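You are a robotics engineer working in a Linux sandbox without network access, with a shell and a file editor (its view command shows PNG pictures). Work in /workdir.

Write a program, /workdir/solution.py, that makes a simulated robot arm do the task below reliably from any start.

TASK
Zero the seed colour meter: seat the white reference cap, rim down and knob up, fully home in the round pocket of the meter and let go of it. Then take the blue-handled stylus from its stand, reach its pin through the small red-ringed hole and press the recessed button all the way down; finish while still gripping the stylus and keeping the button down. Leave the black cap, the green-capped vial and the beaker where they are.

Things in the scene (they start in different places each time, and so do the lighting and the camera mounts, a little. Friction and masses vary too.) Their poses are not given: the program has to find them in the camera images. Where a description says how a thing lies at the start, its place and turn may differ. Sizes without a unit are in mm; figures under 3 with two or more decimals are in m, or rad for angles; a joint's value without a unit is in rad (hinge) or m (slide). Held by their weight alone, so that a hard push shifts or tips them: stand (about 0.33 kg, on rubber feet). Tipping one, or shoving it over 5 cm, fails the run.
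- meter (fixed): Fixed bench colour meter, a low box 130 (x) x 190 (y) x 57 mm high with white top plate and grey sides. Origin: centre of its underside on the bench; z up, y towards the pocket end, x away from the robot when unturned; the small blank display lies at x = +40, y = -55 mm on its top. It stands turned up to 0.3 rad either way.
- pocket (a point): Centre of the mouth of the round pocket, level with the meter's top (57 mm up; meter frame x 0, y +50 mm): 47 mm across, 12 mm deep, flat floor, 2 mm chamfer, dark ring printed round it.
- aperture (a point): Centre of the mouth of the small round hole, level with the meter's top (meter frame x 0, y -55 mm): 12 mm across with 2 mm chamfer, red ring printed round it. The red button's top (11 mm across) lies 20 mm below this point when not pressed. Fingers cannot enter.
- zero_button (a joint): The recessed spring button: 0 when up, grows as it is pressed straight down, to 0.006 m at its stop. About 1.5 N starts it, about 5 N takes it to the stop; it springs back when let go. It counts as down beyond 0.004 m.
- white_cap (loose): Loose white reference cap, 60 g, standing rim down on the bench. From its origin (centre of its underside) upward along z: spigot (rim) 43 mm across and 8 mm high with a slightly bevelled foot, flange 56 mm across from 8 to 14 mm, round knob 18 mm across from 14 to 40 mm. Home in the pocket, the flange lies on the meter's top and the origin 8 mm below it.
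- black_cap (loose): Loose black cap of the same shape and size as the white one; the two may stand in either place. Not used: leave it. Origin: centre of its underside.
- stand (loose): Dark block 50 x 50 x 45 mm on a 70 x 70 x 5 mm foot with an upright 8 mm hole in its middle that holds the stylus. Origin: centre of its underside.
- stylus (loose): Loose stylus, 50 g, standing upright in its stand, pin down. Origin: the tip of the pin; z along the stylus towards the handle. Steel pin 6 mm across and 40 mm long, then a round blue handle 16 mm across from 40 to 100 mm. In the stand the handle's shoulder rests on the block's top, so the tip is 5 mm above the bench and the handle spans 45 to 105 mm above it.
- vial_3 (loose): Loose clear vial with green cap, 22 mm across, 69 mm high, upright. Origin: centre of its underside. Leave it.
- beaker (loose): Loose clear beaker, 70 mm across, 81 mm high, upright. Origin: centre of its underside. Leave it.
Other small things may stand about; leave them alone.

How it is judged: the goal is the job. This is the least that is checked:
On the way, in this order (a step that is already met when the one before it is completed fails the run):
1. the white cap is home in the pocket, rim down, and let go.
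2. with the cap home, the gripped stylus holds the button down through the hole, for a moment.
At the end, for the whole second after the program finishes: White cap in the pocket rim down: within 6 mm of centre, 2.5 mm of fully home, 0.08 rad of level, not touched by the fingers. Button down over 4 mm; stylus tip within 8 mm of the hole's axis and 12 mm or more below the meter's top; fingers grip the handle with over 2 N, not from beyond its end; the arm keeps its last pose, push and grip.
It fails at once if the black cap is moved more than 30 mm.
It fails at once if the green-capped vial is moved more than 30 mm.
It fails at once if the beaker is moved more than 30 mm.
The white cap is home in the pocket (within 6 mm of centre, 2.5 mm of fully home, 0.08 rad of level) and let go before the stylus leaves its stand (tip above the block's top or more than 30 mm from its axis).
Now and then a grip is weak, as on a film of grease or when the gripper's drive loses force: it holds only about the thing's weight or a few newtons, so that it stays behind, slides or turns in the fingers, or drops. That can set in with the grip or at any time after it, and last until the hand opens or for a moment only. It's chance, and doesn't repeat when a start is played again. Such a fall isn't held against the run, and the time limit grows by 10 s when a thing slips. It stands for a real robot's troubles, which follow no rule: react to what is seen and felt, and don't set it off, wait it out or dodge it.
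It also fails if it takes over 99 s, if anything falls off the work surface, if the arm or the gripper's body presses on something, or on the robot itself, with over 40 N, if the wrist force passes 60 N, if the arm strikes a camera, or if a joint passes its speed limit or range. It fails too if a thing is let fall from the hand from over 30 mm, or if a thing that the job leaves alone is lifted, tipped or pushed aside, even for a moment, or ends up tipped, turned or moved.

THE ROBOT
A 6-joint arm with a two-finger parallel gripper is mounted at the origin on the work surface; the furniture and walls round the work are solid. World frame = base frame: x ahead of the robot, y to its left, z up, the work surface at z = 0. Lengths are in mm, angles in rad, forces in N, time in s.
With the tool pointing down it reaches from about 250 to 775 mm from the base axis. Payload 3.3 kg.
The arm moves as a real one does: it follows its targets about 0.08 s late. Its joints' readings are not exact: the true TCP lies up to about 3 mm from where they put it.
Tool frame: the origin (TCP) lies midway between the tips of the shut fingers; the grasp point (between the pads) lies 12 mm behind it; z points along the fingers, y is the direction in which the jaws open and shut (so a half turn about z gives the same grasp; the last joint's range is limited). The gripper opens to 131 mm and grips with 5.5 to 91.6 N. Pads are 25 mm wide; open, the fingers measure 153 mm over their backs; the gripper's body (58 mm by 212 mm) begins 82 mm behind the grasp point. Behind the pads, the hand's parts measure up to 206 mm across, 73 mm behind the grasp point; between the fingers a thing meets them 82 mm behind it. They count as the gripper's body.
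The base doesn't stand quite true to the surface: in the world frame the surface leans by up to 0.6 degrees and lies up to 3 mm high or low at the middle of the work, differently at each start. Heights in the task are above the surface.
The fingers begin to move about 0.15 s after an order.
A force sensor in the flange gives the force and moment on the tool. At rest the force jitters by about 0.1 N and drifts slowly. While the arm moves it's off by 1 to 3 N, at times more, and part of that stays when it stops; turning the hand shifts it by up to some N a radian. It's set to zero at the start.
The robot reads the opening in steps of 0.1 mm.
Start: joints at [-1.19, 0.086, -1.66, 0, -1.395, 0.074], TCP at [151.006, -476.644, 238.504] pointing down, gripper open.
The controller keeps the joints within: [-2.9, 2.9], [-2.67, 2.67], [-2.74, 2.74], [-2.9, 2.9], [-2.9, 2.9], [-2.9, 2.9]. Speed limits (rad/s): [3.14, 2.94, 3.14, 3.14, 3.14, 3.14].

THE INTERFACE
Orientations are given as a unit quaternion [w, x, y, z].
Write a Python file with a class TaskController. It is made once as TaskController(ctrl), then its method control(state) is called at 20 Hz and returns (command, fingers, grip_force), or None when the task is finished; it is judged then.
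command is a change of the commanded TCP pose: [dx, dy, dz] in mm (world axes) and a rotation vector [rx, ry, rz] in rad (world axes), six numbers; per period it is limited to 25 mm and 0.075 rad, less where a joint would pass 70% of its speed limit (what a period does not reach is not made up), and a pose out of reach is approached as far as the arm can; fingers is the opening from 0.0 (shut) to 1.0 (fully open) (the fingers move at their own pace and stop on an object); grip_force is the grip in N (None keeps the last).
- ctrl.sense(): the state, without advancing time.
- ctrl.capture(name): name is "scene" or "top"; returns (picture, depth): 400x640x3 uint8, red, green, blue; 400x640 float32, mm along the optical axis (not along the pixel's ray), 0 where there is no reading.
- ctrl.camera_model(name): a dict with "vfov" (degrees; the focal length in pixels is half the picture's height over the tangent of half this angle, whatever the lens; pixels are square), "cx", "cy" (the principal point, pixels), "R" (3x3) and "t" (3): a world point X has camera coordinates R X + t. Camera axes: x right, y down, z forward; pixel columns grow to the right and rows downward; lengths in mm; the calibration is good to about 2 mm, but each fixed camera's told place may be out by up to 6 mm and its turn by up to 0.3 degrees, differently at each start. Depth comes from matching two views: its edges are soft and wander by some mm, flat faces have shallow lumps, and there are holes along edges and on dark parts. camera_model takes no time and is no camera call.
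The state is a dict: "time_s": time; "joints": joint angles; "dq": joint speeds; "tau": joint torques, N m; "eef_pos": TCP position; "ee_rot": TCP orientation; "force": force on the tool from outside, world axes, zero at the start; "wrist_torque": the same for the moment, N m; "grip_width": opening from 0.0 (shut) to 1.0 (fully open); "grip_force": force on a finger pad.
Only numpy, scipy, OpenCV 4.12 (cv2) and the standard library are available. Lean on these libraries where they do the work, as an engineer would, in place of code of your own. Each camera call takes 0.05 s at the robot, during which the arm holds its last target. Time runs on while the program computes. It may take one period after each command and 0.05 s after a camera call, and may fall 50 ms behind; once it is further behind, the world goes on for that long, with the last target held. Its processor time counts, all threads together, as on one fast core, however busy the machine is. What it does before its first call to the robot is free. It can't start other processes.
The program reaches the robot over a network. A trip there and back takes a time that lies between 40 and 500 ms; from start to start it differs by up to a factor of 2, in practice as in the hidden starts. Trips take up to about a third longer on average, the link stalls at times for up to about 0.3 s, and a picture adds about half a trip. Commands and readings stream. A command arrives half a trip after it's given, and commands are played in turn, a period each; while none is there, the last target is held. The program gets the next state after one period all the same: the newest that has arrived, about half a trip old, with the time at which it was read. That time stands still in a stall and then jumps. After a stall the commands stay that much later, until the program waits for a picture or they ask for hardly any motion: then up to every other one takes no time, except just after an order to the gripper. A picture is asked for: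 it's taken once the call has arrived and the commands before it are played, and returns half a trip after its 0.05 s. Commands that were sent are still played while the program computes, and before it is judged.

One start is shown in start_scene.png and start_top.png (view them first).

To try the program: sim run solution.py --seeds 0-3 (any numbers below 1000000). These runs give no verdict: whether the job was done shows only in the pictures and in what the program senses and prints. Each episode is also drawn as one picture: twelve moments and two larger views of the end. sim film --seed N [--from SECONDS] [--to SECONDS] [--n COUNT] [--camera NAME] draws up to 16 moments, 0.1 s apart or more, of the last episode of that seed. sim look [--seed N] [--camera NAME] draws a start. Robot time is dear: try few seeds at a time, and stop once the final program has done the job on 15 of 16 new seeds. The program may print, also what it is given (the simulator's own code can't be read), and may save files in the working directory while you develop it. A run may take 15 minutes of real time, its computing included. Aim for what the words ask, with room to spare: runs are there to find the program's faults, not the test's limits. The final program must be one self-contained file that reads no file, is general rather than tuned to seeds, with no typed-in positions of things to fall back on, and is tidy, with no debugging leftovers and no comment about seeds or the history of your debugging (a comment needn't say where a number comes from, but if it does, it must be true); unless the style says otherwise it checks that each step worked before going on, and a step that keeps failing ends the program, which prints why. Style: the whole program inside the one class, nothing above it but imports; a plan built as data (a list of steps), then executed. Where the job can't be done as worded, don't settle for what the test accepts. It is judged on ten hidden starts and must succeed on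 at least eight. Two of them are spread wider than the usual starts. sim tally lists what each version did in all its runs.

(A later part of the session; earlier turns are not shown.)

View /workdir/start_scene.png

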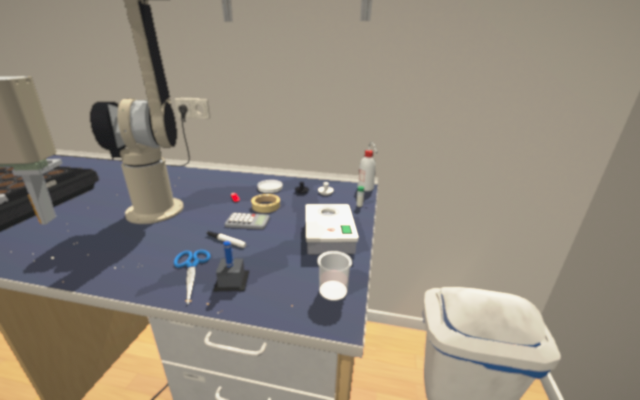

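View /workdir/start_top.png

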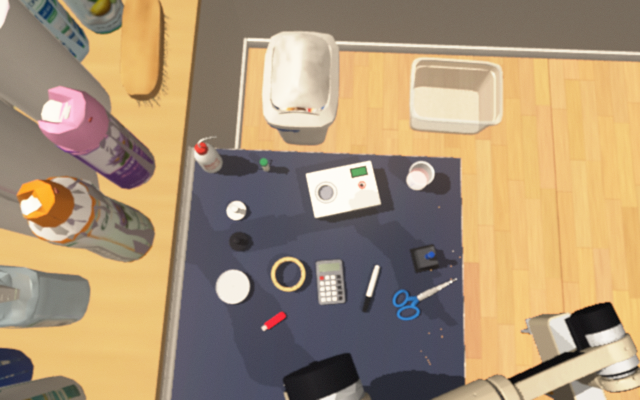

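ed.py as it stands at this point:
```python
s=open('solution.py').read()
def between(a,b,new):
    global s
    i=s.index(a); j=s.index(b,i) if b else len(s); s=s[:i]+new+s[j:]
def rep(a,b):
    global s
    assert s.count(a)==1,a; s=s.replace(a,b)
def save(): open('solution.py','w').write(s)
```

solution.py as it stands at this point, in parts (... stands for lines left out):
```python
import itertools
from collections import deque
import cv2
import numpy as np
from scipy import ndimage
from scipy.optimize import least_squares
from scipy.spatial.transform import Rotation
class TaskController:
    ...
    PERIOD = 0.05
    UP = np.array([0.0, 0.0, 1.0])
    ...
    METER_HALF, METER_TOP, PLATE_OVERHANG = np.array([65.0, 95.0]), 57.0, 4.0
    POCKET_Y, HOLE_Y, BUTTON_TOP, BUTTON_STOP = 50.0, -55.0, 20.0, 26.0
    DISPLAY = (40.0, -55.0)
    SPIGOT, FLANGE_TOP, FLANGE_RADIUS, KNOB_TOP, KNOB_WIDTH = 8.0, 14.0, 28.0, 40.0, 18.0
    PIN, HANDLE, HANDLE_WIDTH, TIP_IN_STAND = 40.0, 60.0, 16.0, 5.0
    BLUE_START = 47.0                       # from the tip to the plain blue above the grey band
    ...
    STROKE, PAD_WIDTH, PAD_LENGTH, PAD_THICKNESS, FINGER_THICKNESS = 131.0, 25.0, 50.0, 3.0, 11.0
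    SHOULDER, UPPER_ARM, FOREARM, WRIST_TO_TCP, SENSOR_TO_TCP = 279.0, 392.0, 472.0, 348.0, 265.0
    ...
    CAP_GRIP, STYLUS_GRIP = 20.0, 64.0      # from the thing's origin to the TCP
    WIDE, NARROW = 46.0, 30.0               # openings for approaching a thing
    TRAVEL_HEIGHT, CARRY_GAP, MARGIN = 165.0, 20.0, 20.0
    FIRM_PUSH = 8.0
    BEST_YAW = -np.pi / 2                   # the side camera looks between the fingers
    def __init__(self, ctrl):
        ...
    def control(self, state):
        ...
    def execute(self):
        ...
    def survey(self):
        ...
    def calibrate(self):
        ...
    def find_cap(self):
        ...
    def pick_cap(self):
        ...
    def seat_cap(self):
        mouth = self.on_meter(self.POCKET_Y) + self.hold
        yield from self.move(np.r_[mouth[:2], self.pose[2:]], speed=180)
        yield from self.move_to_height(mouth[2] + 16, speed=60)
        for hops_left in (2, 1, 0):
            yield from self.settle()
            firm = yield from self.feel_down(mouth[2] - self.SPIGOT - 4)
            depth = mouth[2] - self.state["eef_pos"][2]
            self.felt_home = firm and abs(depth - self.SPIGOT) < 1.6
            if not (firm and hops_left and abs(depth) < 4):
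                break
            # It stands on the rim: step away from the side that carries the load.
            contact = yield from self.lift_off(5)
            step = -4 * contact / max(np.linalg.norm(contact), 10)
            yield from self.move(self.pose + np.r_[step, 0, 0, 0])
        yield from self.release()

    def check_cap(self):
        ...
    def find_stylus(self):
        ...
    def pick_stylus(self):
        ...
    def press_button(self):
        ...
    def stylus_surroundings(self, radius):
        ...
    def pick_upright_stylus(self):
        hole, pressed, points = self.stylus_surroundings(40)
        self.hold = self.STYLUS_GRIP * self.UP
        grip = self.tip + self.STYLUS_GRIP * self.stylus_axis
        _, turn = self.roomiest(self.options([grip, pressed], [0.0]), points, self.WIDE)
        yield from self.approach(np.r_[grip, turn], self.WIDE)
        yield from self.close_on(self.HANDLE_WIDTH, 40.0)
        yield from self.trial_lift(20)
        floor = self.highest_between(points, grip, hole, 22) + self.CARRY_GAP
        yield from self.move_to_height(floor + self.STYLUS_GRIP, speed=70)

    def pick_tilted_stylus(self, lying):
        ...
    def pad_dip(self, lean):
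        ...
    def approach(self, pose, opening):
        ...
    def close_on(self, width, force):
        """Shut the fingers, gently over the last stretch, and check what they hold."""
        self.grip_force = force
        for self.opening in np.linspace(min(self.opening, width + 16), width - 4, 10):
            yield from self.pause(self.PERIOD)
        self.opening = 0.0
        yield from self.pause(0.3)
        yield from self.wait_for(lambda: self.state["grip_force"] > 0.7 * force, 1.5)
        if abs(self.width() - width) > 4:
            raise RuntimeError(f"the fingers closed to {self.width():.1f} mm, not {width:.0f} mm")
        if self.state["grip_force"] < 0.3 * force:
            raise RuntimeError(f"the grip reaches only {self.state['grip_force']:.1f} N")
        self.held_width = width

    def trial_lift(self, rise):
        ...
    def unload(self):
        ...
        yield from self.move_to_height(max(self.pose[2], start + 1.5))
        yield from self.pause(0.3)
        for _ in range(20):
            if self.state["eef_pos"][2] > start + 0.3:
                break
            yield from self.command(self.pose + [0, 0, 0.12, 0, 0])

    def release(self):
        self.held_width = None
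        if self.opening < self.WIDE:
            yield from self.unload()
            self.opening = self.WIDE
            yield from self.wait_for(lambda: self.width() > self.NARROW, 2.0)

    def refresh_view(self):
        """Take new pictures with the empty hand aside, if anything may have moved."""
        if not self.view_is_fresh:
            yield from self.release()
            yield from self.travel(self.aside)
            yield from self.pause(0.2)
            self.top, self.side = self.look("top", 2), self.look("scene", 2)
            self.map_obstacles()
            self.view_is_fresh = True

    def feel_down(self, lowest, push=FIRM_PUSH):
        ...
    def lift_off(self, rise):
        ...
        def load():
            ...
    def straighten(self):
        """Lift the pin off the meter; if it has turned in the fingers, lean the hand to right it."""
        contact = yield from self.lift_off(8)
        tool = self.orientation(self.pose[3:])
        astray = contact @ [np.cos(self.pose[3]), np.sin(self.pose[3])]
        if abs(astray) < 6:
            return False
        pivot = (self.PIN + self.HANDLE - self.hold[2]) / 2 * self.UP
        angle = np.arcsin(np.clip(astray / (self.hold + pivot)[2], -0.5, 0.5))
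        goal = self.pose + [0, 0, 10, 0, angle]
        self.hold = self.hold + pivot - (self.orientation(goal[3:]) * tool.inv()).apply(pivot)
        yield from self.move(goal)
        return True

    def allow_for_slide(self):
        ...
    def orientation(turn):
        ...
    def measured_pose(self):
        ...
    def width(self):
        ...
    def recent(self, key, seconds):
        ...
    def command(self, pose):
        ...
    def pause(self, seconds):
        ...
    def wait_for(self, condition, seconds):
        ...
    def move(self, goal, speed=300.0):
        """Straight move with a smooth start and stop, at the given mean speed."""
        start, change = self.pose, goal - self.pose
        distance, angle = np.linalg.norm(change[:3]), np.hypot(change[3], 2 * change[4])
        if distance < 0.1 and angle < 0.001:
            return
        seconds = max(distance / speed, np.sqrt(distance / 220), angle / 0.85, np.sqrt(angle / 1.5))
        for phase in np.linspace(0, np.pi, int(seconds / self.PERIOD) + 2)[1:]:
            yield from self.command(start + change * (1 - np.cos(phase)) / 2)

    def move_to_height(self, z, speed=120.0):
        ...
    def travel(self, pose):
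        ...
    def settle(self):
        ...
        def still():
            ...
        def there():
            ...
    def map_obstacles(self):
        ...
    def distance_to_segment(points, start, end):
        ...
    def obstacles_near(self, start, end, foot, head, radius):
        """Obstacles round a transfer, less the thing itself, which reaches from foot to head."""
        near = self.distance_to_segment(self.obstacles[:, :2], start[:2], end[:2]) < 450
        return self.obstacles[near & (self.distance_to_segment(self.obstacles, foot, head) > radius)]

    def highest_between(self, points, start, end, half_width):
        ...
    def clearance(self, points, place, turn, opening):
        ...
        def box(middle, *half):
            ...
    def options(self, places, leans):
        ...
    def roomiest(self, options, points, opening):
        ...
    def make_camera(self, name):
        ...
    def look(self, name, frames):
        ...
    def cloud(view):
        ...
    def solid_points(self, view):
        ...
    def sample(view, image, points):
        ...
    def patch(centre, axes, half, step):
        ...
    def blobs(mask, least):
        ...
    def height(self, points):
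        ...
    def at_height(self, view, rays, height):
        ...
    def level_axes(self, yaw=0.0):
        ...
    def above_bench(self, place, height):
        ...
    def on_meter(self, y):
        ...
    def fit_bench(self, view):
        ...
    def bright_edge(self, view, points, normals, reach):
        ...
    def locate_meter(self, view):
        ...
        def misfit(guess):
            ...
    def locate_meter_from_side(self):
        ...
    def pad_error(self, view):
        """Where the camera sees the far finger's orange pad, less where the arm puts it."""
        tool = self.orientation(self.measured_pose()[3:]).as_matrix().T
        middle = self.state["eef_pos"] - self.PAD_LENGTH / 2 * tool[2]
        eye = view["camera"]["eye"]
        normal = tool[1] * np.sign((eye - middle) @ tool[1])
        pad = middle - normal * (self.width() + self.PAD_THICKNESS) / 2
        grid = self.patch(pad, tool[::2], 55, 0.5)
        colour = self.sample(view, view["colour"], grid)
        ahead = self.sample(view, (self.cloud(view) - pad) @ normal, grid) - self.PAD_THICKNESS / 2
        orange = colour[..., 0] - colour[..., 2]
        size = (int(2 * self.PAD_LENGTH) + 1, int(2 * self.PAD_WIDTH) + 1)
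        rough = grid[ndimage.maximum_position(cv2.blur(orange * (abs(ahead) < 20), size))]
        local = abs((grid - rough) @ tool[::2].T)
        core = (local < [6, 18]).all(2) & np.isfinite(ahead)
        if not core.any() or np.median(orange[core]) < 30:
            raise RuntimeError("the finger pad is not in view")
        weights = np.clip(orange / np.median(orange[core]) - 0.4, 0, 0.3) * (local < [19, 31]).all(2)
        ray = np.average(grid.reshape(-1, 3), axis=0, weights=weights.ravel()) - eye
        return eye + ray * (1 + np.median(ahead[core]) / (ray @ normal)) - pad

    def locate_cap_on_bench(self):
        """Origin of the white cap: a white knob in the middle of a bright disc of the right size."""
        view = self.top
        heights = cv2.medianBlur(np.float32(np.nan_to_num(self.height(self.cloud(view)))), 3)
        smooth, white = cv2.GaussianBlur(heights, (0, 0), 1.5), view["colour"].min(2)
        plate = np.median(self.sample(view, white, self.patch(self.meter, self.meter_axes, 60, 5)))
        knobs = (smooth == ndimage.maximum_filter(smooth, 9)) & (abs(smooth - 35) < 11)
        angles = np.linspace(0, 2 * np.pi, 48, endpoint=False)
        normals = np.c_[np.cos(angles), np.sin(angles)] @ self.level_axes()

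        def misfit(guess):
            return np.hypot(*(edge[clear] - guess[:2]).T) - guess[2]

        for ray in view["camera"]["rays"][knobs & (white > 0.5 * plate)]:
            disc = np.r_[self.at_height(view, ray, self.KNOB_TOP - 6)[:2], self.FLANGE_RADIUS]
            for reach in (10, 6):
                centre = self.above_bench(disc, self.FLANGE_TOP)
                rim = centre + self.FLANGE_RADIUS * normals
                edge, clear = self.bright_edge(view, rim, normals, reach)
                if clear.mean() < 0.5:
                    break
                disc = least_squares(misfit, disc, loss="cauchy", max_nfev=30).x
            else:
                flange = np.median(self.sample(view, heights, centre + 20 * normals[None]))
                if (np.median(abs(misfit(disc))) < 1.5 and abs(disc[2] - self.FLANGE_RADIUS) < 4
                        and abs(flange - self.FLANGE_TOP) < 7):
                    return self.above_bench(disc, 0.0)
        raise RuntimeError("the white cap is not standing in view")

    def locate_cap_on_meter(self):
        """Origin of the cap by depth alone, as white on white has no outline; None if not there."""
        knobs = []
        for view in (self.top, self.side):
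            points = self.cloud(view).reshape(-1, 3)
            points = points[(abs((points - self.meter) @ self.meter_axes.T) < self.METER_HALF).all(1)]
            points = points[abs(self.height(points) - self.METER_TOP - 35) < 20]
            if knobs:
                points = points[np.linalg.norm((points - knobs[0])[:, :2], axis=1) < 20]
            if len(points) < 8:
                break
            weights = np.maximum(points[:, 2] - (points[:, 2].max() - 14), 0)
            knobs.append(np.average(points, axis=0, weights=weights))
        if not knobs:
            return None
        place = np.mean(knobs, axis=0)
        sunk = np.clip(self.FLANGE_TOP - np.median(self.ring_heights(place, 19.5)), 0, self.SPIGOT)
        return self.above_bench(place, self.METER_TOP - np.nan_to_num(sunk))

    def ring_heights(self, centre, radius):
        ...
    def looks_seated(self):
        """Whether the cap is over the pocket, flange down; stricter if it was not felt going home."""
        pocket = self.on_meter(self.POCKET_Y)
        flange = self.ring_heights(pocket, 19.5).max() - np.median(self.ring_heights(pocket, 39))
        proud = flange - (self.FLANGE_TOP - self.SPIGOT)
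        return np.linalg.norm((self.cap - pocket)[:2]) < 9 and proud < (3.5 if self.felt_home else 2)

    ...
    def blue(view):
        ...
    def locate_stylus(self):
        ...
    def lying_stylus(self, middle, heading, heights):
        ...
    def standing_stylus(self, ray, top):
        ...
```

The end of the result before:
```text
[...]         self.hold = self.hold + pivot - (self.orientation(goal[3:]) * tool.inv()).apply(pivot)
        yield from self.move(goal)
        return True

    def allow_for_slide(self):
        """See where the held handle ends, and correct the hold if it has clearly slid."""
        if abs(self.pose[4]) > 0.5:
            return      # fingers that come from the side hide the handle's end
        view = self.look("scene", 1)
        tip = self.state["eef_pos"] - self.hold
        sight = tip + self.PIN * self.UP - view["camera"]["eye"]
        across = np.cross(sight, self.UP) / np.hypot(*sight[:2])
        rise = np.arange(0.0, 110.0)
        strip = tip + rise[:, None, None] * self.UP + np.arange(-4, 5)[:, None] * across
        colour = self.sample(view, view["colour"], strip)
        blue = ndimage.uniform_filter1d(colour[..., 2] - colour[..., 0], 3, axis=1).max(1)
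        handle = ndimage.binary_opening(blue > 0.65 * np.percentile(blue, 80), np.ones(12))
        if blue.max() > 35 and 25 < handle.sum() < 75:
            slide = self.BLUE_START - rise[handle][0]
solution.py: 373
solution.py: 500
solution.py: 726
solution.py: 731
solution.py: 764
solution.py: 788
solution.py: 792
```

```bash
cd /workdir; python3 - <<'E'
from ed import *
rep('''        distance, angle = np.linalg.norm(change[:3]), np.hypot(change[3], 2 * change[4])
''','''        swing = np.arctan2(goal[1], goal[0]) - np.arctan2(start[1], start[0])
        distance, angle = np.linalg.norm(change[:3]), abs(swing - change[3]) + 1.7 * abs(change[4])
''')
rep('''    def release(self):
        self.held_width = None
        if self.opening < self.WIDE:
            yield from self.unload()
''','''    def release(self, fingertips_free=False):
        self.held_width = None
        if self.opening < self.WIDE:
            if fingertips_free:
                yield from self.move_to_height(self.state["eef_pos"][2] + 1.2)
            else:
                yield from self.unload()
''')
rep('''0, 0, 0])
        yield from self.release()
''','''0, 0, 0])
        yield from self.release(fingertips_free=self.felt_home)
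''')
rep('''        for self.opening in np.linspace(min(self.opening, width + 16), width - 4, 10):
''','''        for opening in np.linspace(min(self.opening, width + 16), width - 4, 10):
            self.opening = opening
''')
rep('''        floor = self.highest_between(points, grip, hole, 22) + self.CARRY_GAP
        yield from self.move_to_height(floor + self.STYLUS_GRIP, speed=70)
''','''        # High enough for the pin to clear even if the grip slides to the handle's end.
        floor = self.highest_between(points, grip, hole, 22)
        yield from self.move_to_height(floor + self.PIN + self.HANDLE, speed=70)
''')
rep('"""Lift the pin off the meter; if it has turned in the fingers, lean the hand to right it."""','"""Lift the pin off the meter; if it has turned in the fingers, lean to right it."""')
rep('''        return self.obstacles[near & (self.distance_to_segment(self.obstacles, foot, head) > radius)]
''','''        own = self.distance_to_segment(self.obstacles, foot, head) < radius
        return self.obstacles[near & ~own]
''')
rep("a white knob in the middle of a bright disc of the right size","a white knob on a bright disc of the right size")
rep("as white on white has no outline; None if not there.","as white on white has no outline; or None.")
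rep('''            points = points[(abs((points - self.meter) @ self.meter_axes.T) < self.METER_HALF).all(1)]
''','''            local = (points - self.meter) @ self.meter_axes.T
            points = points[(abs(local) < self.METER_HALF).all(1)]
''')
rep("stricter if it was not felt going home.","stricter if not felt going home.")
rep('''        ahead = self.sample(view, (self.cloud(view) - pad) @ normal, grid) - self.PAD_THICKNESS / 2
''','''        ahead = self.sample(view, (self.cloud(view) - pad) @ normal, grid) - self.PAD_THICKNESS / 2
''')
rep(''', 0, 0.3) * (local < [19, 31]).all(2)
''',''', 0, 0.3)
        weights *= (local < [19, 31]).all(2)
''')
save()
E
awk 'length>100{print FNR": "$0}' solution.py; sed -n '412,$p' solution.py; sim run solution.py --seeds 100-107
```

```text
801:         return np.linalg.norm((self.cap - pocket)[:2]) < 9 and proud < (3.5 if self.felt_home else 2)
    def orientation(turn):
        return Rotation.from_euler("ZYX", [turn[0], turn[1], np.pi])

    def measured_pose(self):
        turn = Rotation.from_quat(self.state["ee_rot"], scalar_first=True).as_euler("ZYX")[:2]
        if self.pose is not None:
            turn[0] = np.unwrap([self.pose[3], turn[0]])[1]
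        return np.r_[self.state["eef_pos"], turn]

    def width(self):
        return self.state["grip_width"] * self.STROKE

    def recent(self, key, seconds):
        since = self.state["time_s"] - seconds
        count = max(3, sum(state["time_s"] >= since for state in self.history))
        return np.array([state[key] for state in self.history][-count:])

    def command(self, pose):
        """Send one period's motion, provided that what was gripped is still there."""
        if self.held_width and self.width() < self.held_width - 5:
            self.held_width = None
            raise RuntimeError("it slipped out of the fingers")
        turn = self.orientation(pose[3:]) * self.orientation(self.pose[3:]).inv()
        change = np.r_[pose[:3] - self.pose[:3], turn.as_rotvec()]
        self.pose = pose
        yield change

    def pause(self, seconds):
        yield from self.wait_for(lambda: False, seconds)

    def wait_for(self, condition, seconds):
        for _ in range(round(seconds / self.PERIOD)):
            if condition():
                return
            yield from self.command(self.pose)

    def move(self, goal, speed=300.0):
        """Straight move with a smooth start and stop, at the given mean speed."""
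        start, change = self.pose, goal - self.pose
        swing = np.arctan2(goal[1], goal[0]) - np.arctan2(start[1], start[0])
        distance, angle = np.linalg.norm(change[:3]), abs(swing - change[3]) + 1.7 * abs(change[4])
        if distance < 0.1 and angle < 0.001:
            return
        seconds = max(distance / speed, np.sqrt(distance / 220), angle / 0.85, np.sqrt(angle / 1.5))
        for phase in np.linspace(0, np.pi, int(seconds / self.PERIOD) + 2)[1:]:
            yield from self.command(start + change * (1 - np.cos(phase)) / 2)

    def move_to_height(self, z, speed=120.0):
        yield from self.move(np.r_[self.pose[:2], z, self.pose[3:]], speed)

    def travel(self, pose):
        """Rise clear of everything on the bench, then go to the pose."""
        if self.pose[2] < self.TRAVEL_HEIGHT - 20:
            yield from self.move_to_height(self.TRAVEL_HEIGHT)
        yield from self.move(pose)

    def settle(self):
        """Wait for the arm to come to rest, and make up any motion that the controller cut."""
        def still():
            return np.ptp(self.recent("eef_pos", 0.2), axis=0).max() < 0.25

        def there():
            error = self.measured_pose() - self.pose
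            return np.linalg.norm(error[:3]) < 1.5 and np.abs(error[3:]).max() < 0.01

        for _ in range(3):
            yield from self.pause(0.35)
            yield from self.wait_for(lambda: still() and there(), 1.6)
            if there():
                return
            goal, self.pose = self.pose, self.measured_pose()
            yield from self.move(goal, speed=60)
        raise RuntimeError("the arm does not reach its target")

    # ------------------------------------------------------------------ room for the arm

    def map_obstacles(self):
        points = np.vstack([self.solid_points(view) for view in (self.top, self.side)])
        points = points[(self.height(points) > 10) & (points[:, 2] < 650) & (points[:, 0] > 200)]
        bearing = np.arctan2(points[:, 1], points[:, 0])
        own_arm = (bearing < -0.5) & (points[:, 2] > 150)
        points = points[~own_arm & (np.hypot(points[:, 0], points[:, 1]) < 1000)]
        cells = np.round(points / 5).astype(int) @ [1, 1000, 1000000]
        self.obstacles = points[np.unique(cells, return_index=True)[1]]

    @staticmethod
    def distance_to_segment(points, start, end):
        line, offsets = end - start, points - start
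        share = np.clip(offsets @ line / max(line @ line, 1.0), 0, 1)
        return np.linalg.norm(offsets - np.outer(share, line), axis=1)

    def obstacles_near(self, start, end, foot, head, radius):
        """Obstacles round a transfer, less the thing itself, which reaches from foot to head."""
        near = self.distance_to_segment(self.obstacles[:, :2], start[:2], end[:2]) < 450
        own = self.distance_to_segment(self.obstacles, foot, head) < radius
        return self.obstacles[near & ~own]

    def highest_between(self, points, start, end, half_width):
        near = self.distance_to_segment(points[:, :2], start[:2], end[:2]) < half_width
        return points[near & (points[:, 2] < 250), 2].max(initial=self.meter[2])

    def clearance(self, points, place, turn, opening):
        """Least gap between the points and the wrist, hand or fingers; -inf if out of reach."""
        tool = self.orientation(turn).as_matrix()
        wrist = place - self.WRIST_TO_TCP * tool[:, 2]
        reach = wrist - self.SHOULDER * self.UP
        span, bearing = np.linalg.norm(reach), np.arctan2(reach[1], reach[0])
        if not 300 < span < self.UPPER_ARM + self.FOREARM - 25:
            return -np.inf
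        pitch = np.arcsin(reach[2] / span) - np.arccos(
            (self.FOREARM ** 2 + span ** 2 - self.UPPER_ARM ** 2) / (2 * self.FOREARM * span))
        forearm = Rotation.from_euler("ZY", [bearing, -pitch]).apply([1, 0, 0])
        hinge = np.cross(forearm, tool[:, 2])
        if not -0.6 < forearm @ tool[:, 2] < 0.93:
            return -np.inf
        hinge /= np.linalg.norm(hinge)
        if abs(bearing - turn[0]) > 2.8 or -tool[:, 1] @ hinge < np.cos(2.65):
            return -np.inf
        points = points[(abs(points - (place + wrist) / 2) < abs(place - wrist) / 2 + 170).all(1)]
        motor = self.distance_to_segment(points, wrist, wrist + 100 * hinge) - 45
        local = (points[points[:, 2] > place[2] + 4] - place) @ tool

        def box(middle, *half):
            return np.linalg.norm(np.maximum(abs(local - middle * self.UP) - half, 0), axis=1)

        fingers = box(-42, self.PAD_WIDTH / 2, opening / 2 + self.FINGER_THICKNESS, 42)
        # The fingers need only a quarter of the gap that the rest does.
        return np.r_[motor, box(-140, 29, 106, 55), 4 * fingers].min(initial=np.inf)

    def options(self, places, leans):
        """Ways to hold the hand at the places with any of the leans, the handiest first."""
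        turns = itertools.product(self.BEST_YAW + 0.2 * np.arange(-6, 19), leans)
        turns = sorted(turns, key=lambda turn: abs(turn[0] - self.BEST_YAW) + 3 * abs(turn[1]))
        return [(places, turn) for turn in turns]

    def roomiest(self, options, points, opening):
        """The first option with room enough at all its places, or else the one with the most."""
        best, most = None, 2.0
        for places, turn in options:
            gap = np.inf
            for place in places:
                if gap > most:
                    gap = min(gap, self.clearance(points, place, turn, opening))
            if gap >= self.MARGIN:
                return places, turn
            if gap > most:
                best, most = (places, turn), min(gap + 1, self.MARGIN - 1)
        if best is None:
            raise RuntimeError("there is no room for the hand")
        return best

    # ------------------------------------------------------------------ camera geometry

    def make_camera(self, name):
        model = self.ctrl.camera_model(name)
        focal = 200 / np.tan(np.radians(model["vfov"]) / 2)
        lens = np.array([[focal, 0, model["cx"]], [0, focal, model["cy"]], [0, 0, 1]])
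        matrix = lens @ model["R"]
        rows, columns = np.mgrid[:400, :640]
        rays = np.dstack([columns, rows, np.ones_like(rows)]) @ np.linalg.inv(matrix).T
        return dict(matrix=matrix, rays=rays, eye=-np.transpose(model["R"]) @ model["t"])

    def look(self, name, frames):
        """Colour and depth, averaged over some frames; depth is NaN where there is none."""
        pictures, depths = zip(*(self.ctrl.capture(name) for _ in range(frames)))
        count = np.count_nonzero(depths, axis=0)
        depth = np.sum(depths, axis=0) / np.where(count > 0, count, np.nan)
        return dict(camera=self.cameras[name], depth=depth,
                    colour=np.mean(pictures, axis=0, dtype=np.float32))

    @staticmethod
    def cloud(view):
        return view["camera"]["eye"] + view["camera"]["rays"] * view["depth"][..., None]

    def solid_points(self, view):
        """The cloud without the stray points that depth edges leave in mid-air."""
        depth = cv2.medianBlur(np.float32(np.nan_to_num(view["depth"])), 3)
        jump = cv2.morphologyEx(depth, cv2.MORPH_GRADIENT, np.ones((3, 3)))
        return self.cloud(view)[(jump < 45) & (abs(view["depth"] - depth) < 10)]

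    @staticmethod
    def sample(view, image, points):
        """The image's values at a 2-D array of world points."""
        pixels = (points - view["camera"]["eye"]) @ view["camera"]["matrix"].T
        pixels = np.float32(pixels[..., :2] / pixels[..., 2:])
        return cv2.remap(np.float32(image), pixels, None, cv2.INTER_LINEAR)

    @staticmethod
    def patch(centre, axes, half, step):
        """A square grid of points in the plane of two axes."""
        ticks = np.arange(-half, half + step / 2, step)
        return centre + np.dstack(np.meshgrid(ticks, ticks, indexing="ij")) @ axes

    @staticmethod
    def blobs(mask, least):
        count, labels, stats, _ = cv2.connectedComponentsWithStats(np.uint8(mask))
        return [labels == i for i in range(1, count) if stats[i, cv2.CC_STAT_AREA] >= least]

    def height(self, points):
        return points[..., 2] - points[..., :2] @ self.bench[:2] - self.bench[2]

    def at_height(self, view, rays, height):
        """Where rays of the view's camera are at a height above the bench."""
        eye = view["camera"]["eye"]
        climb = rays[..., 2] - rays[..., :2] @ self.bench[:2]
        return eye + rays * ((height - self.height(eye)) / climb)[..., None]

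    def level_axes(self, yaw=0.0):
        flat = np.array([[np.cos(yaw), np.sin(yaw)], [-np.sin(yaw), np.cos(yaw)]])
        return np.c_[flat, flat @ self.bench[:2]]

    def above_bench(self, place, height):
        return np.r_[place[:2], self.bench @ np.r_[place[:2], 1] + height]

    def on_meter(self, y):
        return self.meter + y * self.meter_axes[1]

    # ------------------------------------------------------------------ finding things

    def fit_bench(self, view):
        points = self.cloud(view)[::3, ::3].reshape(-1, 3)
        points = points[(abs(points[:, 2]) < 25) & (np.hypot(points[:, 0], points[:, 1]) < 850)]
        if len(points) < 500:
            raise RuntimeError("the bench is not in view")
        terms = np.c_[points[:, :2], np.ones(len(points))]
        return least_squares(lambda plane: terms @ plane - points[:, 2],
                             [0, 0, np.median(points[:, 2])], jac=lambda _: terms.copy(),
                             loss="cauchy", f_scale=2.5, x_scale="jac").x

    def bright_edge(self, view, points, normals, reach):
        """Move outline points along their normals to where bright gives way to dark.

        Glare puts such an edge too far out, so whatever is fitted to it has its size left free.
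        """
        ticks = np.arange(-reach, reach + 2, 0.25)
        lines = points[:, None] + ticks[:, None] * normals[:, None]
        profiles = self.sample(view, cv2.cvtColor(view["colour"], cv2.COLOR_RGB2GRAY), lines)
        inner = profiles[:, 0]
        dark = profiles < 0.8 * inner[:, None]
        edge = points + normals * ticks[dark.argmax(1), None]
        return edge[:, :2], dark.any(1) & (inner > 0.55 * inner.max())

    def locate_meter(self, view):
        """Centre and axes of the meter's top: roughly by height, then by the plate's outline."""
        level = np.uint8(abs(self.height(self.cloud(view)) - self.METER_TOP) < 12)
        level = cv2.morphologyEx(cv2.medianBlur(level, 3), cv2.MORPH_OPEN, np.ones((9, 9)))
        for blob in self.blobs(level, 1500):
            points = self.at_height(view, view["camera"]["rays"][blob], self.METER_TOP)
            middle, size, degrees = cv2.minAreaRect(np.float32(points[:, :2]))
            if np.allclose(sorted(size), 2 * self.METER_HALF, atol=25):
                break
        else:
            raise RuntimeError("the meter is not in view")
        normals = np.repeat([[1, 0], [-1, 0], [0, 1], [0, -1]], 30, axis=0)
        spread = np.tile(np.linspace(-0.85, 0.85, 30), 4)[:, None]
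        outline = (normals + spread * normals[:, ::-1]) * self.METER_HALF

        def misfit(guess):
            local = (edge - guess[:2]) @ self.level_axes(guess[2])[:, :2].T
            return ((local - outline) * normals).sum(1)[clear] - guess[3]

        fit = np.r_[middle, np.radians((degrees + 45) % 90 - 45), 0.0]
        for reach in (12, 8):
            centre, axes = self.above_bench(fit, self.METER_TOP), self.level_axes(fit[2])
            edge, clear = self.bright_edge(view, centre + outline @ axes, normals @ axes, reach)
            if clear.mean() < 0.5:
                raise RuntimeError("the meter's outline is unclear")
            fit = least_squares(misfit, fit, loss="cauchy", x_scale="jac").x
        return self.above_bench(fit, self.METER_TOP), self.level_axes(fit[2])

    def locate_meter_from_side(self):
        """The same centre for the side camera: top and near face by depth, long edges by colour."""
        centre, (across, along) = self.meter.copy(), self.meter_axes
        points = self.solid_points(self.side)
        sides = np.repeat([1.0, -1.0], 40)
        outline = np.c_[sides, np.tile(np.linspace(-0.8, 0.8, 40), 2)] * self.METER_HALF
        for reach in (22, 8):
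            x, y = self.meter_axes @ (points - centre).T
            y += self.METER_HALF[1] - self.PLATE_OVERHANG
            z = self.height(points) - self.height(centre)
            top = z[(abs(x) < 45) & (abs(y - 80) < 30) & (abs(z) < reach)]
            face = y[(abs(x) < 48) & (abs(z + 26) < 12) & (abs(y) < reach)]
            if min(len(top), len(face)) < 15:
                raise RuntimeError("the meter is hidden from the side camera")
            centre += np.median(top) * self.UP + np.median(face) * along
            edge, clear = self.bright_edge(
                self.side, centre + outline @ self.meter_axes, np.outer(sides, across), reach)
            edges = [(edge - centre[:2])[clear & (sides == side)] @ across[:2] for side in (1, -1)]
            if min(map(len, edges)) < 5:
                raise RuntimeError("the meter's edges are unclear to the side camera")
            centre += np.mean([np.median(offsets) for offsets in edges]) * across
        # A brightly lit side of the plate shifts its edge, so the ring and the display vote too.
        votes = [0.0]
        for spot, tint in (((0, self.HOLE_Y), (1, -1, 0)), (self.DISPLAY, (-1, 1, 0))):
            mark = centre + spot @ self.meter_axes
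            grid = self.patch(mark, self.meter_axes, 30, 0.5)
            strength = self.sample(self.side, self.side["colour"], grid) @ tint
            strength -= np.median(strength)
            weights = np.clip(strength / max(strength.max(), 1) - 0.3, 1e-9, 0.3)
            seen = np.average(grid.reshape(-1, 3), axis=0, weights=weights.ravel())
            sideways = np.cross(mark - self.side["camera"]["eye"], self.UP)
            votes.append((seen - mark) @ sideways / (across @ sideways))
        return centre + np.median(votes) * across

    def pad_error(self, view):
        """Where the camera sees the far finger's orange pad, less where the arm puts it."""
        tool = self.orientation(self.measured_pose()[3:]).as_matrix().T
        middle = self.state["eef_pos"] - self.PAD_LENGTH / 2 * tool[2]
        eye = view["camera"]["eye"]
        normal = tool[1] * np.sign((eye - middle) @ tool[1])
        pad = middle - normal * (self.width() + self.PAD_THICKNESS) / 2
        grid = self.patch(pad, tool[::2], 55, 0.5)
        colour = self.sample(view, view["colour"], grid)
        ahead = self.sample(view, (self.cloud(view) - pad) @ normal, grid) - self.PAD_THICKNESS / 2
        orange = colour[..., 0] - colour[..., 2]
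        size = (int(2 * self.PAD_LENGTH) + 1, int(2 * self.PAD_WIDTH) + 1)
        rough = grid[ndimage.maximum_position(cv2.blur(orange * (abs(ahead) < 20), size))]
        local = abs((grid - rough) @ tool[::2].T)
        core = (local < [6, 18]).all(2) & np.isfinite(ahead)
        if not core.any() or np.median(orange[core]) < 30:
            raise RuntimeError("the finger pad is not in view")
        weights = np.clip(orange / np.median(orange[core]) - 0.4, 0, 0.3)
        weights *= (local < [19, 31]).all(2)
        ray = np.average(grid.reshape(-1, 3), axis=0, weights=weights.ravel()) - eye
        return eye + ray * (1 + np.median(ahead[core]) / (ray @ normal)) - pad

    def locate_cap_on_bench(self):
        """Origin of the white cap: a white knob on a bright disc of the right size."""
        view = self.top
        heights = cv2.medianBlur(np.float32(np.nan_to_num(self.height(self.cloud(view)))), 3)
        smooth, white = cv2.GaussianBlur(heights, (0, 0), 1.5), view["colour"].min(2)
        plate = np.median(self.sample(view, white, self.patch(self.meter, self.meter_axes, 60, 5)))
        knobs = (smooth == ndimage.maximum_filter(smooth, 9)) & (abs(smooth - 35) < 11)
        angles = np.linspace(0, 2 * np.pi, 48, endpoint=False)
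        normals = np.c_[np.cos(angles), np.sin(angles)] @ self.level_axes()

        def misfit(guess):
            return np.hypot(*(edge[clear] - guess[:2]).T) - guess[2]

        for ray in view["camera"]["rays"][knobs & (white > 0.5 * plate)]:
            disc = np.r_[self.at_height(view, ray, self.KNOB_TOP - 6)[:2], self.FLANGE_RADIUS]
            for reach in (10, 6):
                centre = self.above_bench(disc, self.FLANGE_TOP)
                rim = centre + self.FLANGE_RADIUS * normals
                edge, clear = self.bright_edge(view, rim, normals, reach)
                if clear.mean() < 0.5:
                    break
                disc = least_squares(misfit, disc, loss="cauchy", max_nfev=30).x
            else:
                flange = np.median(self.sample(view, heights, centre + 20 * normals[None]))
                if (np.median(abs(misfit(disc))) < 1.5 and abs(disc[2] - self.FLANGE_RADIUS) < 4
                        and abs(flange - self.FLANGE_TOP) < 7):
                    return self.above_bench(disc, 0.0)
        raise RuntimeError("the white cap is not standing in view")

    def locate_cap_on_meter(self):
        """Origin of the cap by depth alone, as white on white has no outline; or None."""
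        knobs = []
        for view in (self.top, self.side):
            points = self.cloud(view).reshape(-1, 3)
            local = (points - self.meter) @ self.meter_axes.T
            points = points[(abs(local) < self.METER_HALF).all(1)]
            points = points[abs(self.height(points) - self.METER_TOP - 35) < 20]
            if knobs:
                points = points[np.linalg.norm((points - knobs[0])[:, :2], axis=1) < 20]
            if len(points) < 8:
                break
            weights = np.maximum(points[:, 2] - (points[:, 2].max() - 14), 0)
            knobs.append(np.average(points, axis=0, weights=weights))
        if not knobs:
            return None
        place = np.mean(knobs, axis=0)
        sunk = np.clip(self.FLANGE_TOP - np.median(self.ring_heights(place, 19.5)), 0, self.SPIGOT)
        return self.above_bench(place, self.METER_TOP - np.nan_to_num(sunk))

    def ring_heights(self, centre, radius):
        """Height above the meter's top on the left, near and right parts of a ring."""
        points = self.cloud(self.side).reshape(-1, 3)
        points = points[abs(np.linalg.norm((points - centre)[:, :2], axis=1) - radius) < 4]
        towards_camera = (self.side["camera"]["eye"] - centre)[:2] @ [1, 1j]
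        angles = np.angle((points - centre)[:, :2] @ [1, 1j] / towards_camera)
        rise = self.height(points) - self.METER_TOP
        return np.array([np.median(rise[abs(angles - side) < 0.5]) for side in (-1.3, 0.0, 1.3)])

    def looks_seated(self):
        """Whether the cap is over the pocket, flange down; stricter if not felt going home."""
        pocket = self.on_meter(self.POCKET_Y)
        flange = self.ring_heights(pocket, 19.5).max() - np.median(self.ring_heights(pocket, 39))
        proud = flange - (self.FLANGE_TOP - self.SPIGOT)
        return np.linalg.norm((self.cap - pocket)[:2]) < 9 and proud < (3.5 if self.felt_home else 2)

    @staticmethod
    def blue(view):
        hue, saturation, value = cv2.split(cv2.cvtColor(view["colour"], cv2.COLOR_RGB2HSV))
        return (abs(hue - 220) < 20) & (saturation > 0.5) & (value > 50)

    def locate_stylus(self):
        """Tip and axis of the stylus: in its stand, leaning in the hole, or lying after a fall."""
        view = self.top
        rays, heights = view["camera"]["rays"], self.height(self.cloud(view))
        change = np.linalg.norm(view["colour"] - self.reference["colour"], axis=2)
        # Blue things that lay on the bench while the stylus was still in its stand are not it.
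        clutter = ndimage.binary_dilation(self.blue(self.reference), iterations=2) & (heights < 35)
        blue, value = self.blue(view) & ~clutter & ~(heights > 160), view["colour"][..., 2]
        for blob in self.blobs(ndimage.binary_closing(blue, iterations=2), 20):
            seen = blob & np.isfinite(heights)
            if seen.sum() < 10:
                continue
            top = np.percentile(heights[seen], 95)
            if top > 90:
                # The handle's flat end faces the light, so it is the brightest part.
                weights = np.clip(value[blob] / value[blob].max() - 0.7, 0, 0.2)
                return self.standing_stylus(np.average(rays[blob], axis=0, weights=weights), top)
            level = np.percentile(heights[seen], 70) - 5
            points = self.at_height(view, rays[blob], level)
            middle = points.mean(0)
            axis = np.linalg.svd(points - middle, full_matrices=False)[2][0]
            if 35 < np.ptp(points @ axis) < 80:
                # The pin lies beyond the end where the picture has changed more.
                pins = middle + np.outer([1, -1], np.arange(38, 62))[..., None] * axis
                ahead, behind = self.sample(view, change, pins).mean(1)
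                return self.lying_stylus(middle, axis if behind > ahead else -axis, heights)
        raise RuntimeError("the stylus is not in view")

    def lying_stylus(self, middle, heading, heights):
        """Tip and axis of a fallen stylus, flat on the bench or the meter, or propped up."""
        ticks = np.arange(-18.0, 19.0)
        ridge = middle + np.outer(ticks, heading)
        profile = self.sample(self.top, heights, ridge[None])[0] - self.HANDLE_WIDTH / 2 + 2
        seen = np.isfinite(profile)
        if seen.sum() < 15:
            raise RuntimeError("there is no depth on the fallen stylus")
        slope, level = np.polyfit(ticks[seen], profile[seen], 1)
        for flat in np.array([0.0, self.METER_TOP]) + self.HANDLE_WIDTH / 2:
            if -8 < level - flat < 4:
                slope, level = 0.0, flat
        rays = ridge[[0, -1]] - self.top["camera"]["eye"]
        ends = self.at_height(self.top, rays, level + slope * ticks[[0, -1]])
        axis = (ends[1] - ends[0]) / np.linalg.norm(ends[1] - ends[0])
        return ends.mean(0) - (self.PIN + self.HANDLE / 2) * axis, axis

    def standing_stylus(self, ray, top):
        """Tip and axis from the top camera's ray through the handle's end."""
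        length = self.PIN + self.HANDLE
        pivot = self.on_meter(self.HOLE_Y) - (self.BUTTON_TOP / 2 + 1) * self.UP
        end = self.at_height(self.top, ray, self.METER_TOP - self.BUTTON_TOP + length - 3)
        if top > 115 and np.linalg.norm((end - pivot)[:2]) < 45:
            axis = (end - pivot) / np.linalg.norm(end - pivot)
            return pivot - (self.BUTTON_TOP / 2 - 1) * axis, axis
        end = self.at_height(self.top, ray, self.TIP_IN_STAND + length)
        return end - length * self.UP, self.UP
seed 100: ran (55.93 s, 0.1 s of it while the program computed)
  peaks (forces smoothed over 0.04 s; joint_speed as a share of its limit): {'wrist_N': 15.92, 'joint_speed': 0.42}
  printed:
      1.5 s  survey: done
      4.8 s  calibrate: done
      4.8 s  find cap: done
     11.4 s  pick cap: done
     19.2 s  seat cap: done
     22.6 s  check cap: done
     22.6 s  find stylus: done
     29.7 s  pick stylus: the grip has fallen to 9.4 N
     33.2 s  find stylus: done
     40.8 s  pick stylus: done
    Holding the button at its stop with 12.9 N, tip 27 mm deep.
     54.4 s  press button: done
seed 101: ran (45.0 s, 0.05 s of it while the program computed)
  peaks (forces smoothed over 0.04 s; joint_speed as a share of its limit): {'wrist_N': 15.62, 'joint_speed': 0.42}
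  printed:
      1.7 s  survey: done
      4.2 s  calibrate: done
      4.2 s  find cap: done
     11.2 s  pick cap: done
     19.5 s  seat cap: done
     22.7 s  check cap: done
     22.7 s  find stylus: done
     30.4 s  pick stylus: done
    Holding the button at its stop with 13.7 N, tip 27 mm deep.
     43.5 s  press button: done
seed 102: ran (47.36 s, 0.07 s of it while the program computed)
  peaks (forces smoothed over 0.04 s; joint_speed as a share of its limit): {'wrist_N': 17.41, 'joint_speed': 0.4}
  printed:
      1.8 s  survey: done
      4.9 s  calibrate: done
      4.9 s  find cap: done
     11.7 s  pick cap: done
     20.4 s  seat cap: done
     23.6 s  check cap: done
     23.6 s  find stylus: done
     31.2 s  pick stylus: done
    Holding the button at its stop with 15.9 N, tip 28 mm deep.
     45.8 s  press button: done
seed 103: ran (45.67 s, 0.05 s of it while the program computed)
  peaks (forces smoothed over 0.04 s; joint_speed as a share of its limit): {'wrist_N': 18.87, 'joint_speed': 0.42}
  printed:
      1.9 s  survey: done
      4.5 s  calibrate: done
      4.5 s  find cap: done
     11.3 s  pick cap: done
     19.2 s  seat cap: done
     22.2 s  check cap: done
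     22.2 s  find stylus: done
     30.1 s  pick stylus: done
    Holding the button at its stop with 13.4 N, tip 28 mm deep.
     44.1 s  press button: done
seed 104: ran (67.94 s, 0.06 s of it while the program computed)
  peaks (forces smoothed over 0.04 s; joint_speed as a share of its limit): {'wrist_N': 19.16, 'joint_speed': 0.56}
  printed:
      1.4 s  survey: done
      3.9 s  calibrate: done
      3.9 s  find cap: done
     10.0 s  pick cap: the grip has fallen to 4.9 N
     15.0 s  find cap: done
     22.3 s  pick cap: the grip has fallen to 4.5 N
     27.3 s  find cap: done
     35.3 s  pick cap: done
     43.4 s  seat cap: done
     46.5 s  check cap: done
     46.5 s  find stylus: done
     53.7 s  pick stylus: done
    Holding the button at its stop with 14.6 N, tip 27 mm deep.
     66.5 s  press button: done
seed 105: ran (46.48 s, 0.12 s of it while the program computed)
  peaks (forces smoothed over 0.04 s; joint_speed as a share of its limit): {'wrist_N': 24.21, 'joint_speed': 0.45}
  printed:
      2.0 s  survey: done
      4.5 s  calibrate: done
      4.5 s  find cap: done
     11.5 s  pick cap: done
     19.5 s  seat cap: done
     22.5 s  check cap: done
     22.5 s  find stylus: done
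     31.0 s  pick stylus: done
    Holding the button at its stop with 16.4 N, tip 28 mm deep.
     44.9 s  press button: done
seed 106: ran (46.58 s, 0.14 s of it while the program computed)
  peaks (forces smoothed over 0.04 s; joint_speed as a share of its limit): {'wrist_N': 18.39, 'joint_speed': 0.41}
  printed:
      1.9 s  survey: done
      4.8 s  calibrate: done
      4.8 s  find cap: done
     12.1 s  pick cap: done
     20.4 s  seat cap: done
     23.8 s  check cap: done
     23.8 s  find stylus: done
     31.7 s  pick stylus: done
    Holding the button at its stop with 13.2 N, tip 24 mm deep.
     45.1 s  press button: done
seed 107: ran (42.14 s, 0.06 s of it while the program computed)
  peaks (forces smoothed over 0.04 s; joint_speed as a share of its limit): {'wrist_N': 21.68, 'joint_speed': 0.43}
  printed:
      1.5 s  survey: done
      4.1 s  calibrate: done
      4.1 s  find cap: done
     10.7 s  pick cap: done
     18.0 s  seat cap: done
     21.2 s  check cap: done
     21.2 s  find stylus: done
     28.5 s  pick stylus: done
    Holding the button at its stop with 14.0 N, tip 27 mm deep.
     40.6 s  press button: done
seed 100 drawn, picture: /workdir/pics/film_35_100.png
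seed 101 drawn, picture: /workdir/pics/film_35_101.png
seed 102 drawn, picture: /workdir/pics/film_35_102.png
seed 103 drawn, picture: /workdir/pics/film_35_103.png
seed 104 drawn, picture: /workdir/pics/film_35_104.png
seed 105 drawn, picture: /workdir/pics/film_35_105.png
seed 106 drawn, picture: /workdir/pics/film_35_106.png
seed 107 drawn, picture: /workdir/pics/film_35_107.png
8 run
```

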